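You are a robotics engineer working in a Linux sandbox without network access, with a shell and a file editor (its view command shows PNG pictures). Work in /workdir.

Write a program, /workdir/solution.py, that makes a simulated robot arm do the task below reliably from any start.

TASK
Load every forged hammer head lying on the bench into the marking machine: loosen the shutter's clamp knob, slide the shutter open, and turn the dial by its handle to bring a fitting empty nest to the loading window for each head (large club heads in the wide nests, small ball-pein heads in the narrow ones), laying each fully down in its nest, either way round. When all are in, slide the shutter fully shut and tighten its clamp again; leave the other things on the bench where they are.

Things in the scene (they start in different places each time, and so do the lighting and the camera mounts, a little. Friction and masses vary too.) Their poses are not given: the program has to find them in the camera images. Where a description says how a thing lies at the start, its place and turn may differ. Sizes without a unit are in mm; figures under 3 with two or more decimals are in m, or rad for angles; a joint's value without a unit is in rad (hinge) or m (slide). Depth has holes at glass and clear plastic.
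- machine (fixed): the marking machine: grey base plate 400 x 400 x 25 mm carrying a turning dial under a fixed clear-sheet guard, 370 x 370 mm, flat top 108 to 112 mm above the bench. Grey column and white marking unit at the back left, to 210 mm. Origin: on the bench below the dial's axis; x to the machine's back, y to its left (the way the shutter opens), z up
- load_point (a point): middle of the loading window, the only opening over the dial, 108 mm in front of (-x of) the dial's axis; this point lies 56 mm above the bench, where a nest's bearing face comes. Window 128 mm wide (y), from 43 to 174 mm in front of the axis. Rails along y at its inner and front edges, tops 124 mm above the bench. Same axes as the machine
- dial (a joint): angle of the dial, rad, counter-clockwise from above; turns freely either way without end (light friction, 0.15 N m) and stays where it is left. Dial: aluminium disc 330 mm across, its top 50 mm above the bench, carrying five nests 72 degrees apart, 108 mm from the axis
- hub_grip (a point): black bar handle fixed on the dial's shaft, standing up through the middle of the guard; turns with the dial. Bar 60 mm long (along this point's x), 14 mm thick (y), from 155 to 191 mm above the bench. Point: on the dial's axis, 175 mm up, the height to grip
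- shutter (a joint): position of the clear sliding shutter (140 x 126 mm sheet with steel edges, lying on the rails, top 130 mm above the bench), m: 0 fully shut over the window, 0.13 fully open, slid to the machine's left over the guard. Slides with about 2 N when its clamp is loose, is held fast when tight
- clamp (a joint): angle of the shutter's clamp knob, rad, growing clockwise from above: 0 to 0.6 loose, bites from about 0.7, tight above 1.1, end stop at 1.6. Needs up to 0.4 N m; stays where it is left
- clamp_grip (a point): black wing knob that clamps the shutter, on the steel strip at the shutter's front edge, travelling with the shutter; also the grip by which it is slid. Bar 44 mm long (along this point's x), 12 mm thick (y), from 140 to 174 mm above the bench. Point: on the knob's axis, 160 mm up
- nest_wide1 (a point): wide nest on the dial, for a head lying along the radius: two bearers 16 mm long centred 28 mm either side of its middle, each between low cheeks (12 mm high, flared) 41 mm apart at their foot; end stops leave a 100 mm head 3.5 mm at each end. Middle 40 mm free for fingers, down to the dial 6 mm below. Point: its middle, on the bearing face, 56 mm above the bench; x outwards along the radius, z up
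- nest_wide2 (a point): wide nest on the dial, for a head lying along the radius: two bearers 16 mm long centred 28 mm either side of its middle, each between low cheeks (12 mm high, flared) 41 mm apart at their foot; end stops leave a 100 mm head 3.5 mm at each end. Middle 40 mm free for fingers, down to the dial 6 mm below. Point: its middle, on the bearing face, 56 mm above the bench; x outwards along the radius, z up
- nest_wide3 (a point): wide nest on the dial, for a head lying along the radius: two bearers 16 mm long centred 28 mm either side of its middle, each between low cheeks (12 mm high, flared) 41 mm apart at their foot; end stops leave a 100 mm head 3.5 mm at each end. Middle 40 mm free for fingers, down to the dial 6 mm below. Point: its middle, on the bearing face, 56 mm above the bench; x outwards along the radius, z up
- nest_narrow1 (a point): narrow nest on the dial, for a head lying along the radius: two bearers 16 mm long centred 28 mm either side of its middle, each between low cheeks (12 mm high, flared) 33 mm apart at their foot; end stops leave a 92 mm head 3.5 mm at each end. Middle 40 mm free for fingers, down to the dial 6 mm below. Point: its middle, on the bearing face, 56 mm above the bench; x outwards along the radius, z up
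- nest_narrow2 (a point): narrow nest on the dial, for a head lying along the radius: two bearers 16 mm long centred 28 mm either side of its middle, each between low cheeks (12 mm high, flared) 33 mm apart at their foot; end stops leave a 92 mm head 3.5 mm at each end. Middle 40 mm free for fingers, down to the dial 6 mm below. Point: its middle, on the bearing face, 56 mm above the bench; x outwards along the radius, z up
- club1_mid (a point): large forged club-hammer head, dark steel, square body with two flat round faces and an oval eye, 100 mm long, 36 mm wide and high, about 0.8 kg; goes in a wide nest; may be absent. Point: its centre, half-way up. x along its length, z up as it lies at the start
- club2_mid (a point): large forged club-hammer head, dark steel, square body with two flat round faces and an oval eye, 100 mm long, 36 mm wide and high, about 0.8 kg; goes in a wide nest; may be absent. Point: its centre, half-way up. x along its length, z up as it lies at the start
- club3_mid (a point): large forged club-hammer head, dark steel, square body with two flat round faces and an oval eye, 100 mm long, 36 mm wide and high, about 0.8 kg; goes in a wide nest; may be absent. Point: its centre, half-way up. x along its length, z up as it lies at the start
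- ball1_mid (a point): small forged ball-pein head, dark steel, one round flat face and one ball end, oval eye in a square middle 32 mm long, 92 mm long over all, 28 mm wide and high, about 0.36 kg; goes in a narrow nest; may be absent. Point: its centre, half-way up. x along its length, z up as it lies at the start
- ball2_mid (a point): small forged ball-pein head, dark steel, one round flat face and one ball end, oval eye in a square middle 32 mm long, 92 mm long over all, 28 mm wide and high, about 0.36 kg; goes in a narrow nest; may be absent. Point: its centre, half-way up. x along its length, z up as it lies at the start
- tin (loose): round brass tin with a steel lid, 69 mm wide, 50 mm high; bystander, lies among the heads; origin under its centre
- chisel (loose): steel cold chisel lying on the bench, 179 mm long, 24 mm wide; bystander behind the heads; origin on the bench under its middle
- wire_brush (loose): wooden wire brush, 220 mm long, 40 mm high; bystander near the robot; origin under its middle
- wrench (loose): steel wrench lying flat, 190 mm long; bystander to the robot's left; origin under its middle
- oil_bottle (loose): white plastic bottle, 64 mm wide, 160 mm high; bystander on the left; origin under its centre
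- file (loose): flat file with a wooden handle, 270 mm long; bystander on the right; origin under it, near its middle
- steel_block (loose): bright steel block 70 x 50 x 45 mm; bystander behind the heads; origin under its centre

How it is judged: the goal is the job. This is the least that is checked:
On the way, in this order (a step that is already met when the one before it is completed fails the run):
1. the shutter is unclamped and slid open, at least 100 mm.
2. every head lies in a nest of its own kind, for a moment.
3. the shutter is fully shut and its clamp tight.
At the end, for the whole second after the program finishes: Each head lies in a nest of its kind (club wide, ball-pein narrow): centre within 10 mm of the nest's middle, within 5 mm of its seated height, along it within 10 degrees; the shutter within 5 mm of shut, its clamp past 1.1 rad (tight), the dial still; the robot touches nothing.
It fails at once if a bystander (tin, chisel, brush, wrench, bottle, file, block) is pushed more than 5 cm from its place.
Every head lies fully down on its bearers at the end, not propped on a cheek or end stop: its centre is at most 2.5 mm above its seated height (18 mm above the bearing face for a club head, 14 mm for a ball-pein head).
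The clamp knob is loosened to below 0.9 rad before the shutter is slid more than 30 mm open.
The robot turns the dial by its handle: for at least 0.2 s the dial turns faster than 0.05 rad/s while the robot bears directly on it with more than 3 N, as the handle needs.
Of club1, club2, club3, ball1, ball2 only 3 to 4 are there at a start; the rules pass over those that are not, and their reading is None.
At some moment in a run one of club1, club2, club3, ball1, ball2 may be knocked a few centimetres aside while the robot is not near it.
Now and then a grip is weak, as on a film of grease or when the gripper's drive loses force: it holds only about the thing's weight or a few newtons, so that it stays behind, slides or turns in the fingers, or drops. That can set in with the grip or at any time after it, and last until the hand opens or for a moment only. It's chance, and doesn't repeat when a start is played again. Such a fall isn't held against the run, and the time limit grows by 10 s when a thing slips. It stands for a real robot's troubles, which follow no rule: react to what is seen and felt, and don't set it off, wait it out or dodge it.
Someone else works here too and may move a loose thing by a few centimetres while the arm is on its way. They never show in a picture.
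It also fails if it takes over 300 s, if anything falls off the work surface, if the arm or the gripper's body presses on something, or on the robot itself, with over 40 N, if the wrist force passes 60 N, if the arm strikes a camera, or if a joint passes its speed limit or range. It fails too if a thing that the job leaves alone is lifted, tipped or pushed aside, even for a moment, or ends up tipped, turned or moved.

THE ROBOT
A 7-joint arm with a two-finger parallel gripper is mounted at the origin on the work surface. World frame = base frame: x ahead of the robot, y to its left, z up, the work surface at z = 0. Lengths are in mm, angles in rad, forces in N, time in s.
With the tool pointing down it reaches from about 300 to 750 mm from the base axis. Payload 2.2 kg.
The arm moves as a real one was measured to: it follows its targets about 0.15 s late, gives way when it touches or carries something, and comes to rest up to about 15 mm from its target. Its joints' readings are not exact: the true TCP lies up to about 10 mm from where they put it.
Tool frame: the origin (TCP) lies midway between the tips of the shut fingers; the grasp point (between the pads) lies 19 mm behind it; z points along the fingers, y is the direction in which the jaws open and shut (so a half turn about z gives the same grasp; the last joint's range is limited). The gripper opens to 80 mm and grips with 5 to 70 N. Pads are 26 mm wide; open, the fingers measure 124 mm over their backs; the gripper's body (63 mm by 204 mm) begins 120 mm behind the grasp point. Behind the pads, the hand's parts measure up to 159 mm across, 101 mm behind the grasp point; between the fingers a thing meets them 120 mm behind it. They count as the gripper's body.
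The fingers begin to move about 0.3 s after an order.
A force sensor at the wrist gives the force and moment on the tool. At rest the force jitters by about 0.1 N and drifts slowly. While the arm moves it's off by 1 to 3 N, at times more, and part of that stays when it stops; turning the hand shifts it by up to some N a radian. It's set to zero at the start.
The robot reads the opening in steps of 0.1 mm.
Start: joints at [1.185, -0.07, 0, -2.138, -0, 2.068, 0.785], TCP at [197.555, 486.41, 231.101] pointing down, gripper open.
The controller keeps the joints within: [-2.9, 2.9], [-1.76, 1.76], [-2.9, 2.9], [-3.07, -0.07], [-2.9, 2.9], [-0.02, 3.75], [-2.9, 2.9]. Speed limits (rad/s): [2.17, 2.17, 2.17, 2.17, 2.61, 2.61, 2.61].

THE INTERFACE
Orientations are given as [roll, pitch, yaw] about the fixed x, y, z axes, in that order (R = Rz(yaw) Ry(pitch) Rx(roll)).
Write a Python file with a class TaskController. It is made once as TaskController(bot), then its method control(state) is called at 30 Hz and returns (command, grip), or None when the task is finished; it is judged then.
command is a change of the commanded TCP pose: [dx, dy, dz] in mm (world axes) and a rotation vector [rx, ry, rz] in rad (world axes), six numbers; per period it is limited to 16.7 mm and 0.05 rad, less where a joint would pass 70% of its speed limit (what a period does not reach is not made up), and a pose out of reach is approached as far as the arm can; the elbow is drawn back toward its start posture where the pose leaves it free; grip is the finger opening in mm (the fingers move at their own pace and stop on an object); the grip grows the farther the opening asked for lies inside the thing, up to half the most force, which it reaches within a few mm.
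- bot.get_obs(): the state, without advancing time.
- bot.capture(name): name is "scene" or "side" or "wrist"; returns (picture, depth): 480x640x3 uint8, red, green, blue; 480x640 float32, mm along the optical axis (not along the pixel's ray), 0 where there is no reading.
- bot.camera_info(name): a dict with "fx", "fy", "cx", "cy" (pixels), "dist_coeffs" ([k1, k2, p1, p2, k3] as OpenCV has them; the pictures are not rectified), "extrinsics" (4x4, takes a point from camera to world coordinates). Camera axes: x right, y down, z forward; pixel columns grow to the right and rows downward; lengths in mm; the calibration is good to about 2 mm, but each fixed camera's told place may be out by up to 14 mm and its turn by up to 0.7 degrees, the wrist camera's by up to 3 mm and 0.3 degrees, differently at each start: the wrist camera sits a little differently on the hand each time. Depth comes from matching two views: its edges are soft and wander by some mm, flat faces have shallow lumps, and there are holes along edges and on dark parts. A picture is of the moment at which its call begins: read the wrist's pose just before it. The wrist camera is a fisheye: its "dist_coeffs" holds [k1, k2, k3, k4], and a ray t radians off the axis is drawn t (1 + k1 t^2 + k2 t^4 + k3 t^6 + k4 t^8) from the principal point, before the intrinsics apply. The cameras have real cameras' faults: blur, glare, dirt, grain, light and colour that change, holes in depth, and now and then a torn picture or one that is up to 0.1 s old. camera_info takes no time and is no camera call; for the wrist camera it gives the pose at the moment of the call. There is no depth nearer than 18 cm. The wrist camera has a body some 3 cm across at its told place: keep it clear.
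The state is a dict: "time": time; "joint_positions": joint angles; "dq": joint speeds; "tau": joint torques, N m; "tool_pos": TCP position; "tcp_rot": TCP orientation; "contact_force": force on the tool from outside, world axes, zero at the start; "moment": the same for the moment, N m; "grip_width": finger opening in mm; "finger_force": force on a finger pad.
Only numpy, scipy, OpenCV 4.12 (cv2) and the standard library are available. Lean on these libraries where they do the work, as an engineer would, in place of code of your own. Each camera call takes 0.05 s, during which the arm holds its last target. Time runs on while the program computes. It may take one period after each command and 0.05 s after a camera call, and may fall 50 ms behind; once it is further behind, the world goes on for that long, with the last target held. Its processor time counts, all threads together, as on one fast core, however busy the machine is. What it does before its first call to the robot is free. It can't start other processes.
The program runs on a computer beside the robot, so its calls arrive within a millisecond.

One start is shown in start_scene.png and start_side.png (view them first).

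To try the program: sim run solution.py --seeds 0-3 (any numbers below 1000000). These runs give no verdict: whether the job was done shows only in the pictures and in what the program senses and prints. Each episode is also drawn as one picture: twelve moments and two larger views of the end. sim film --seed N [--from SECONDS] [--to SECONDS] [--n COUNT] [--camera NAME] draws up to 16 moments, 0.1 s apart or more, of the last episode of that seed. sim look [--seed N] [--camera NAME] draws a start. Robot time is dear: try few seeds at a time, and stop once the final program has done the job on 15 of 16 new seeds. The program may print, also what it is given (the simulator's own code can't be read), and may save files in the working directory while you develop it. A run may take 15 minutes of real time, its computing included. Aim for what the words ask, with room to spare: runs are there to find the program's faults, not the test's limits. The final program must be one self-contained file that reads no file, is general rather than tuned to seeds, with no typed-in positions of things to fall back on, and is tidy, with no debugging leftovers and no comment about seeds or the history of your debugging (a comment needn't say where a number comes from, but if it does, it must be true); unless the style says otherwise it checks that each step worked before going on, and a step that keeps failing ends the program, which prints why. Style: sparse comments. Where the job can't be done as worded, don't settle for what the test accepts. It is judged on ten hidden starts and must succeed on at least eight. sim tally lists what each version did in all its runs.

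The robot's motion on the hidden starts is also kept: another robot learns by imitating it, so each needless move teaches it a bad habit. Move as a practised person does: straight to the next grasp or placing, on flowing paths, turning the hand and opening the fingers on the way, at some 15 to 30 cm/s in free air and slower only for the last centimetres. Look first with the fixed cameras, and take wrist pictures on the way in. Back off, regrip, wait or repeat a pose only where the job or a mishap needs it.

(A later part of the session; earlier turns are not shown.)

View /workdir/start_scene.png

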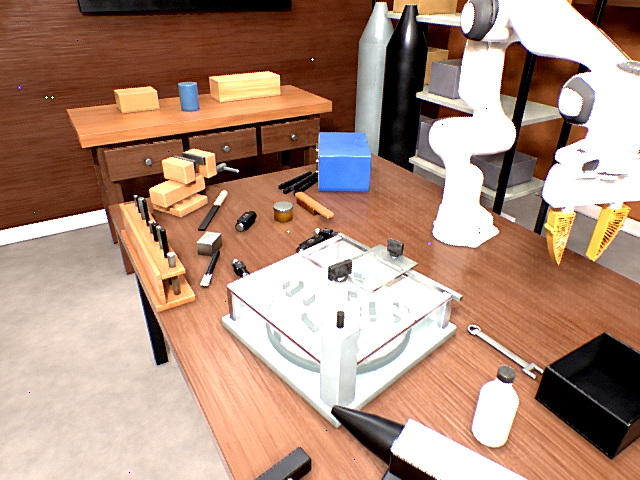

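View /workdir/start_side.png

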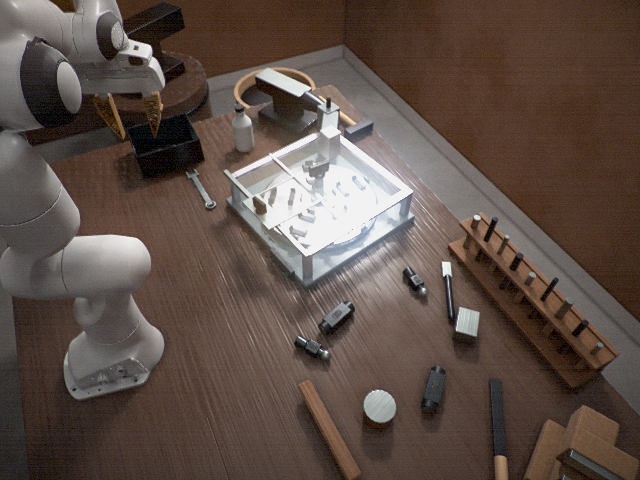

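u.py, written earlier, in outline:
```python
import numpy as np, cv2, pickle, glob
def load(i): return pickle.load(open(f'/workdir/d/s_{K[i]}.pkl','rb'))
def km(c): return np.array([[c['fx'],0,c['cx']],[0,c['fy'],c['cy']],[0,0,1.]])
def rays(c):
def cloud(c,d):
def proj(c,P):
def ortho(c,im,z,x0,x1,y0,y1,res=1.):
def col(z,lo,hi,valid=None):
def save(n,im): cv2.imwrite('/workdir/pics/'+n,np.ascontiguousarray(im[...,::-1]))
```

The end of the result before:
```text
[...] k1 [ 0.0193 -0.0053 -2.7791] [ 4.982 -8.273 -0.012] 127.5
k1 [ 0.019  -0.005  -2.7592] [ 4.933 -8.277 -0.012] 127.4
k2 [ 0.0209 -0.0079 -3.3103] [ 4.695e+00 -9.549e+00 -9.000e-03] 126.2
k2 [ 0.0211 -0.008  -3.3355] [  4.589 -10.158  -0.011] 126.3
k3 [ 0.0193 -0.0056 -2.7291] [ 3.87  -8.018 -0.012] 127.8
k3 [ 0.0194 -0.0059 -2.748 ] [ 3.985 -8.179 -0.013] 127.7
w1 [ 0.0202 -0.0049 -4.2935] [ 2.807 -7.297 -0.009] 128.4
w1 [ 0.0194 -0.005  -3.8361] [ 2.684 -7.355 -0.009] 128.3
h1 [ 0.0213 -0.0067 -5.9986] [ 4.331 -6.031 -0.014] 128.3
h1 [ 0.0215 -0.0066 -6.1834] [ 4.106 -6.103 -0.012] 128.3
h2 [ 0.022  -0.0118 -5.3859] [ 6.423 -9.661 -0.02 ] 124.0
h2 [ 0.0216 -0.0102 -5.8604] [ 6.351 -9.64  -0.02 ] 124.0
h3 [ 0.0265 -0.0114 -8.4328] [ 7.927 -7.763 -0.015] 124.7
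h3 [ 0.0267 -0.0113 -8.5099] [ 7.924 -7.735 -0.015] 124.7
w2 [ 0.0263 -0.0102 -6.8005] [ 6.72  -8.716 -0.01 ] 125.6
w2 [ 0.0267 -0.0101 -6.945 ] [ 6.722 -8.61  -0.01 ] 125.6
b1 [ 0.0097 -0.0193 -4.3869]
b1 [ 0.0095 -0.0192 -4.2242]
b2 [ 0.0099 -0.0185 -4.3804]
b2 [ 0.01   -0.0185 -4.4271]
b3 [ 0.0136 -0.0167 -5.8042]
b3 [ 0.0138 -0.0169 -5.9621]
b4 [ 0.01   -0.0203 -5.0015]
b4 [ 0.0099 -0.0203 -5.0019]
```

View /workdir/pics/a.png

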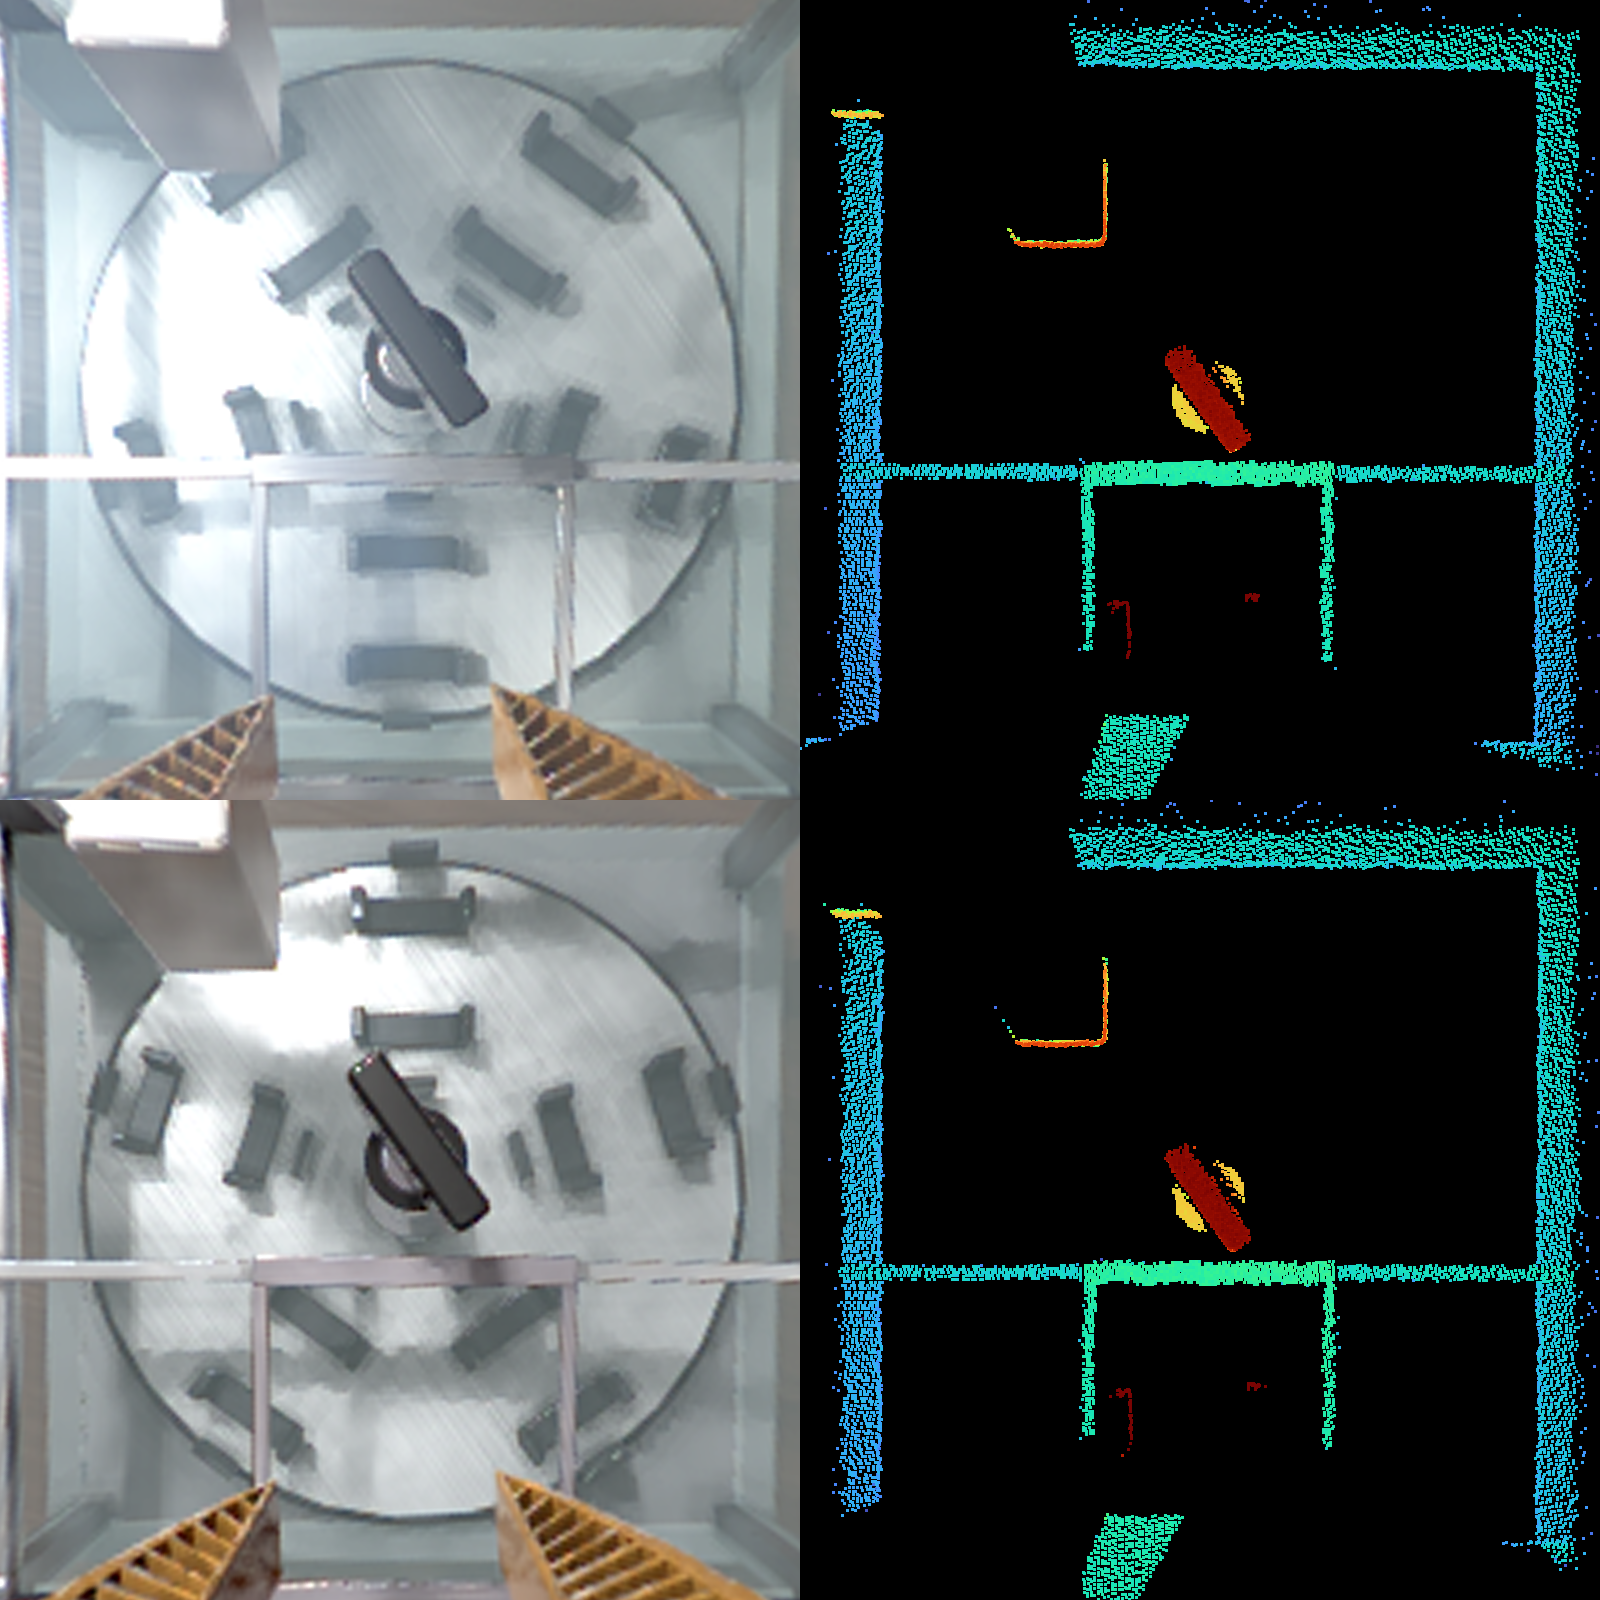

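```bash
cd /workdir; cat > kin.py <<'E'
import numpy as np
from scipy.spatial.transform import Rotation as Ro
DH=[(0,333,0),(0,0,-1),(0,316,1),(82.5,0,1),(-82.5,384,-1),(0,0,1),(88,0,1)]
def fk(q,L=107):
    T=np.eye(4); Z=[];O=[]
    for (a,d,s),t in zip(DH,q):
        ca,sa=(1,0) if s==0 else (0,s); c,n=np.cos(t),np.sin(t)
        T=T@np.array([[c,-n,0,a],[n*ca,c*ca,-sa,-d*sa],[n*sa,c*sa,ca,d*ca],[0,0,0,1]]); Z.append(T[:3,2]);O.append(T[:3,3])
    p=T[:3,3]+L*T[:3,2]; Z=np.array(Z);O=np.array(O)
    return p,T,np.vstack([np.cross(Z,p-O).T,Z.T])
E
cat > an.py <<'E'
from u import *
from kin import *
np.set_printoptions(linewidth=200,suppress=True,precision=3)
M,log,pics=pickle.load(open(f'd/p1_{K[2]}.pkl','rb'))
st=log[0][0]; p,T,J=fk(st['joint_positions'],0); L=(st['tool_pos']-p)@T[:3,2]; print(L,fk(st['joint_positions'],L)[0]-st['tool_pos'])
tag,s,ci,im,dp=pics[3]; R=Ro.from_euler('xyz',s['tcp_rot']).as_matrix(); E=ci['extrinsics']; print(R.T@(E[:3,3]-s['tool_pos']),R.T@E[:3,:3])
for i in list(range(0,330,4)):
    st,p,y=log[i]
    e=np.r_[p-st['tool_pos'],(Ro.from_euler('xyz',[np.pi,0,y])*Ro.from_euler('xyz',st['tcp_rot']).inv()).as_rotvec()]
    J=fk(st['joint_positions'],L)[2]
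    print(round(st['time'],2),p.round(1),e[:3].round(1),(np.linalg.pinv(J)@e*1000).round(0),st['dq'].round(2))
E
python3 an.py
```

```text
312.30000000000007 [ 0. -0.  0.]
[  68.537    6.561 -185.384] [[-0.    -0.972 -0.236]
 [ 1.     0.    -0.   ]
 [ 0.    -0.236  0.972]]
0.0 [197.6 486.4 231.1] [0.1 0.1 1.5] [-0. -3. -0. -0.  0. -0. -0.] [ 0.  0.  0. -0.  0. -0.  0.]
0.33 [198.5 485.  231.1] [ 1.  -1.3  1.5] [-1. -6. -1. -4. -0.  0. -1.] [-0. -0. -0. -0.  0. -0.  0.]
0.46 [202.5 478.9 231.3] [ 5.  -7.3  1.7] [ -7. -18.  -7. -17.  -1.   2.  -5.] [ 0.  0. -0.  0. -0.  0. -0.]
0.59 [210.8 466.3 231.7] [ 11.9 -19.    2.6] [-17. -44. -18. -45.  -2.   5. -15.] [-0.02 -0.   -0.05 -0.02  0.   -0.   -0.  ]
0.72 [223.8 446.5 232.4] [ 17.2 -31.8   5.2] [-26. -78. -27. -78.  -5.   9. -29.] [-0.1  -0.08 -0.11 -0.13  0.   -0.   -0.02]
0.86 [241.2 420.2 233.2] [ 20.7 -42.3   6.8] [ -33. -104.  -36. -103.  -10.   12.  -38.] [-0.17 -0.23 -0.17 -0.25 -0.02  0.   -0.13]
0.99 [261.8 388.8 234.2] [ 22.9 -49.6   6.4] [ -40. -115.  -43. -113.  -17.   12.  -43.] [-0.23 -0.35 -0.22 -0.35 -0.06  0.   -0.19]
1.12 [284.5 354.4 235.3] [ 24.2 -53.1   5.6] [ -47. -113.  -50. -107.  -23.    8.  -46.] [-0.29 -0.39 -0.26 -0.37 -0.1   0.   -0.23]
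1.26 [307.5 319.4 236.4] [ 24.1 -53.    5.1] [ -51. -100.  -53.  -89.  -29.    1.  -48.] [-0.35 -0.37 -0.29 -0.34 -0.12  0.   -0.27]
1.39 [329.4 286.3 237.4] [ 22.4 -49.6   4.7] [-51. -81. -52. -65. -32.  -6. -47.] [-0.38 -0.31 -0.29 -0.27 -0.14 -0.   -0.29]
1.52 [348.5 257.2 238.3] [ 19.2 -43.6   4.3] [-47. -58. -48. -40. -31. -12. -45.] [-0.38 -0.23 -0.26 -0.18 -0.12 -0.   -0.29]
1.66 [363.8 234.  239.1] [ 14.9 -35.7   3.8] [-38. -38. -39. -20. -27. -16. -40.] [-0.35 -0.13 -0.21 -0.09 -0.09 -0.   -0.26]
1.79 [374.5 217.8 239.6] [  9.6 -26.6   3.3] [-27. -23. -28.  -8. -22. -18. -32.] [-0.3  -0.05 -0.13 -0.02 -0.06  0.   -0.21]
1.93 [380.5 208.6 239.9] [  4.2 -17.7   3.2] [-17. -17. -17.  -3. -17. -19. -24.] [-0.24 -0.   -0.05 -0.   -0.01  0.   -0.15]
2.06 [382.8 205.2 240. ] [  0.  -10.    3.4] [ -8. -14.  -7.  -1. -12. -19. -17.] [-0.15 -0.    0.   -0.   -0.    0.   -0.09]
2.19 [383.  204.9 240. ] [-2.6 -5.1  3.4] [ -2. -13.  -0.  -1. -10. -18. -12.] [-0.06  0.    0.    0.    0.    0.   -0.04]
2.33 [383.  204.9 240. ] [-3.4 -3.8  3.2] [ -0. -13.   1.  -1.  -8. -18. -11.] [-0.06 -0.    0.07  0.   -0.    0.   -0.  ]
2.46 [383.  204.9 240. ] [-3.5 -3.9  2.7] [ -0. -12.  -2.  -1.  -4. -18. -14.] [-0.09 -0.    0.1   0.    0.    0.   -0.01]
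2.59 [383.  204.9 240. ] [-3.9 -3.3  2.2] [  1. -11.  -3.  -1.   1. -17. -16.] [-0.09 -0.    0.09  0.   -0.    0.   -0.02]
2.73 [383.  204.9 240. ] [-4.5 -2.3  1.8] [  2. -10.  -4.  -1.   5. -17. -17.] [-0.09  0.    0.08 -0.    0.   -0.   -0.02]
2.86 [383.  204.9 240. ] [-4.9 -1.4  1.6] [  3.  -9.  -5.  -1.   9. -17. -18.] [-0.08 -0.    0.08 -0.01  0.   -0.   -0.01]
2.99 [383.  204.9 240. ] [-5.  -0.7  1.5] [  3.  -8.  -7.  -1.  13. -16. -19.] [-0.08  0.    0.08 -0.    0.01 -0.   -0.02]
3.27 [383.  204.9 239.5] [-5.  -0.3  0.9] [  5.  -7.  -9.  -1.  14. -14. -29.] [-0.03 -0.    0.02 -0.    0.01 -0.   -0.01]
3.41 [383.  204.9 237.4] [-4.7 -0.2 -1.1] [ 10.  -5. -14.  -4.  12.  -8. -64.] [-0.05 -0.    0.05 -0.01  0.02  0.   -0.1 ]
3.54 [383.  204.9 233.3] [-3.8  0.3 -4.2] [  18.   -2.  -22.  -10.    9.    3. -117.] [-0.03  0.    0.02 -0.03  0.01 -0.   -0.3 ]
3.67 [383.  204.9 227.4] [-1.8  1.5 -7.4] [  27.    2.  -30.  -15.    5.   20. -173.] [-0.    0.01  0.   -0.05  0.    0.   -0.55]
3.81 [383.  204.9 220.3] [ 1.1  3.1 -9.8] [  33.    5.  -37.  -21.    2.   39. -217.] [ 0.    0.04 -0.   -0.05  0.    0.   -0.8 ]
3.94 [383.  204.9 212.9] [  3.    3.9 -10.8] [  35.    6.  -40.  -25.    0.   53. -240.] [ 0.    0.07 -0.   -0.08 -0.    0.12 -0.98]
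4.08 [383.  204.9 206. ] [  3.1   4.1 -10. ] [  34.    4.  -39.  -25.    1.   53. -237.] [ 0.    0.08 -0.02 -0.09 -0.    0.15 -1.05]
4.21 [383.  204.9 200.5] [ 2.6  5.  -7.8] [  31.    2.  -33.  -22.    3.   48. -207.] [-0.    0.07 -0.03 -0.08  0.    0.14 -1.  ]
4.34 [383.  204.9 196.9] [ 2.3  5.5 -5.2] [  24.    0.  -25.  -17.    6.   41. -158.] [ 0.01  0.05 -0.02 -0.06 -0.    0.11 -0.81]
4.47 [383.  204.9 195.3] [ 2.4  5.3 -2.6] [  16.   -2.  -17.  -13.   10.   33. -101.] [ 0.    0.03 -0.   -0.04  0.    0.07 -0.55]
4.61 [383.  204.9 195. ] [ 2.3  5.1 -0.7] [  9.  -4. -11.  -9.  13.  27. -54.] [ 0.    0.01  0.   -0.01 -0.    0.03 -0.29]
4.74 [383.  204.9 195. ] [ 2.2  5.  -0.2] [  6.  -4.  -8.  -8.  14.  25. -31.] [-0.  -0.  -0.   0.   0.   0.  -0.1]
4.88 [383.  204.9 195. ] [ 2.2  4.8 -0.2] [  5.  -4.  -7.  -8.  14.  25. -23.] [ 0.   -0.    0.   -0.    0.01  0.   -0.04]
5.01 [383.  204.9 195. ] [ 2.5  4.2 -0.2] [  4.  -4.  -7.  -8.  13.  25. -20.] [-0.    0.    0.02 -0.    0.02 -0.   -0.01]
5.14 [383.  204.9 195. ] [ 2.9  3.4 -0.4] [  3.  -3.  -7.  -8.  11.  25. -20.] [-0.05  0.    0.05 -0.    0.02  0.   -0.02]
5.28 [383.  204.9 195. ] [ 2.9  3.4 -0.5] [  3.  -3.  -7.  -8.  11.  25. -20.] [-0.07 -0.    0.06  0.    0.02 -0.   -0.02]
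5.41 [383.  204.9 195. ] [ 2.9  3.6 -0.6] [  3.  -3.  -7.  -8.  12.  25. -19.] [-0.06  0.    0.06 -0.    0.02 -0.   -0.02]
5.64 [383.  204.9 195. ] [ 3.   3.6 -0.6] [  2.  -3.  -6.  -8.  12.  25. -12.] [-0.03  0.    0.02  0.    0.01  0.   -0.01]
5.78 [383.  204.9 195. ] [ 3.   3.5 -0.5] [-4. -2. -1. -8. 14. 25. 31.] [-0.06  0.    0.05  0.    0.03  0.   -0.  ]
5.91 [383.  204.9 195. ] [ 3.1  3.4 -0.5] [-16.  -1.  12.  -7.  16.  25. 123.] [-0.11  0.    0.08 -0.    0.08  0.    0.09]
6.04 [383.  204.9 195. ] [ 2.9  3.8 -0.6] [-29.  -0.  26.  -7.  19.  25. 221.] [-0.14  0.01  0.14  0.    0.06  0.    0.61]
6.17 [383.  204.9 195. ] [ 3.1  3.4 -0.7] [-39.   0.  35.  -7.  24.  24. 294.] [-0.18  0.    0.19 -0.    0.06  0.    1.04]
6.31 [383.  204.9 195. ] [ 3.2  3.1 -0.7] [-45.   0.  39.  -6.  27.  23. 336.] [-0.21  0.01  0.21 -0.    0.06  0.    1.32]
6.44 [383.  204.9 195. ] [ 3.1  3.1 -0.7] [-46.   0.  39.  -6.  29.  23. 345.] [-0.21  0.    0.21  0.    0.07  0.    1.41]
6.58 [383.  204.9 195. ] [ 3.   3.3 -0.7] [-41.  -0.  35.  -6.  29.  23. 316.] [-0.2   0.    0.19 -0.    0.06  0.    1.41]
6.71 [383.  204.9 195. ] [ 2.9  3.5 -0.7] [-33.  -1.  27.  -6.  26.  23. 251.] [-0.16  0.    0.16 -0.    0.05 -0.    1.21]
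6.84 [383.  204.9 195. ] [ 2.8  3.7 -0.6] [-21.  -2.  17.  -7.  22.  23. 168.] [-0.11  0.    0.1   0.    0.04  0.    0.87]
6.97 [383.  204.9 195. ] [ 2.8  3.9 -0.6] [-11.  -2.   8.  -8.  18.  24.  93.] [-0.05 -0.    0.05 -0.    0.02  0.    0.49]
7.11 [383.  204.9 195. ] [ 2.7  4.  -0.5] [-5. -2.  3. -8. 15. 24. 51.] [-0.01 -0.    0.   -0.    0.01  0.    0.18]
7.24 [383.  204.9 195. ] [ 2.7  4.  -0.6] [-3. -2.  2. -8. 14. 24. 38.] [ 0.    0.    0.    0.    0.   -0.    0.05]
7.38 [383.  204.9 195. ] [ 2.7  4.  -0.6] [-3. -2.  2. -8. 14. 24. 34.] [ 0.   -0.    0.   -0.   -0.   -0.    0.01]
7.51 [383.  204.9 195. ] [ 2.7  4.  -0.5] [-3. -2.  1. -8. 14. 24. 33.] [ 0. -0.  0.  0.  0.  0.  0.]
7.64 [383.  204.9 195. ] [ 2.7  4.  -0.5] [-3. -2.  1. -8. 14. 24. 33.] [-0. -0. -0. -0. -0.  0.  0.]
7.78 [383.  204.9 195. ] [ 2.7  4.  -0.5] [-3. -2.  1. -8. 14. 24. 33.] [-0. -0.  0. -0.  0.  0.  0.]
8.01 [383.7 205.  195.2] [ 3.4  4.1 -0.4] [-3. -0.  1. -6. 14. 24. 34.] [-0.  0. -0. -0.  0. -0.  0.]
8.14 [390.2 206.2 196.7] [9.9 5.3 1.2] [-8. 17.  1. 16. 14. 20. 52.] [ 0.    0.    0.   -0.    0.    0.01  0.03]
8.28 [404.9 208.8 200.2] [22.7  7.2  4.7] [-18.  56.   1.  63.  12.   5.  84.] [-0.02  0.03 -0.    0.03  0.    0.07  0.15]
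8.41 [424.8 212.4 205. ] [34.   9.3  6.4] [-25.  97.   2. 111.  11. -12. 114.] [-0.08  0.18 -0.    0.27 -0.   -0.    0.29]
8.54 [444.8 216.  209.8] [35.2  9.4  4.5] [-25. 114.   3. 129.   9. -27. 129.] [-0.1   0.35 -0.    0.46  0.   -0.    0.4 ]
8.68 [459.4 218.6 213.3] [26.6  7.   3.1] [-18.  97.   2. 116.   7. -43. 119.] [-0.08  0.44 -0.01  0.51  0.   -0.    0.43]
8.81 [465.9 219.8 214.8] [12.2  3.1  3.2] [ -9.  57.   1.  80.   6. -52.  89.] [-0.04  0.38 -0.02  0.41  0.   -0.    0.34]
8.94 [466.6 219.9 215. ] [ 0.1 -0.2  4.1] [ -4.  19.   1.  40.   6. -50.  56.] [-0.01  0.21 -0.01  0.22  0.   -0.06  0.18]
9.07 [466.6 219.9 215. ] [-3.2 -1.4  4.6] [ -2.   4.   0.  23.   6. -43.  40.] [-0.    0.03 -0.    0.05 -0.   -0.05  0.06]
9.21 [466.6 219.9 215. ] [-2.9 -1.2  4.3] [ -2.   3.  -0.  21.   6. -39.  35.] [ 0.    0.    0.    0.01 -0.   -0.02  0.02]
9.34 [466.6 219.9 215. ] [-2.8 -1.2  4.2] [ -2.   3.  -0.  21.   6. -38.  34.] [ 0.  0. -0. -0.  0. -0.  0.]
9.47 [466.6 219.9 215. ] [-2.7 -1.2  4.3] [ -2.   3.  -0.  21.   6. -38.  34.] [-0. -0.  0. -0. -0. -0.  0.]
9.61 [466.6 219.9 215. ] [-2.7 -1.1  4.3] [ -2.   3.  -0.  21.   6. -38.  34.] [-0. -0.  0.  0. -0. -0.  0.]
9.74 [466.7 219.9 215. ] [-2.7 -1.1  4.3] [ -2.   4.  -0.  21.   6. -38.  34.] [ 0.  0. -0.  0.  0. -0.  0.]
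9.97 [470.4 220.6 215.4] [ 1.  -0.4  4.6] [ -3.  14.  -1.  34.   6. -40.  32.] [ 0.  0. -0.  0.  0.  0.  0.]
10.11 [484.  223.  216.6] [13.7  2.   5.1] [ -6.  51.  -4.  79.   5. -49.  26.] [ 0.    0.01 -0.01  0.05  0.   -0.    0.  ]
10.24 [506.7 227.1 218.8] [29.3  4.9  3.9] [ -9. 104.  -8. 139.   4. -65.  16.] [ 0.    0.17 -0.05  0.26 -0.   -0.02 -0.  ]
10.38 [532.9 231.9 221.2] [38.2  6.5  2. ] [-10. 139. -10. 182.   4. -82.   4.] [-0.02  0.4  -0.06  0.54  0.   -0.08 -0.  ]
10.51 [555.6 235.9 223.4] [35.7  6.1  1.2] [ -9. 137.  -9. 186.   6. -93.  -6.] [-0.04  0.57 -0.04  0.73 -0.   -0.16 -0.  ]
10.64 [569.2 238.4 224.6] [23.2  3.9  2.1] [ -7. 101.  -5. 148.   8. -90. -11.] [-0.04  0.56 -0.03  0.72 -0.   -0.2  -0.02]
10.78 [572.9 239.  225. ] [7.5 0.9 3.7] [ -4.  49.  -2.  85.   8. -72.  -9.] [-0.03  0.39 -0.01  0.51 -0.   -0.18 -0.02]
10.91 [572.9 239.1 225. ] [-1.5 -1.3  4.9] [ -3.  14.  -0.  39.   7. -53.  -7.] [-0.    0.15  0.    0.21  0.   -0.11 -0.  ]
11.04 [572.9 239.1 225. ] [-2.7 -1.8  4.6] [ -3.   6.  -0.  26.   7. -42.  -6.] [ 0.   -0.    0.    0.02  0.   -0.05  0.  ]
11.18 [572.9 239.1 225. ] [-2.4 -1.7  3.9] [ -3.   6.  -0.  24.   7. -38.  -6.] [ 0.    0.    0.    0.01 -0.   -0.01  0.  ]
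11.31 [572.9 239.1 225. ] [-2.3 -1.6  3.9] [ -3.   6.  -0.  24.   7. -37.  -6.] [ 0.  0.  0.  0. -0. -0.  0.]
11.44 [572.9 239.1 225. ] [-2.3 -1.6  3.9] [ -3.   6.  -0.  24.   7. -37.  -6.] [ 0.  0.  0. -0.  0.  0.  0.]
11.57 [572.9 239.1 225. ] [-2.3 -1.6  3.9] [ -3.   6.  -0.  24.   7. -37.  -6.] [ 0. -0. -0.  0.  0. -0. -0.]
```

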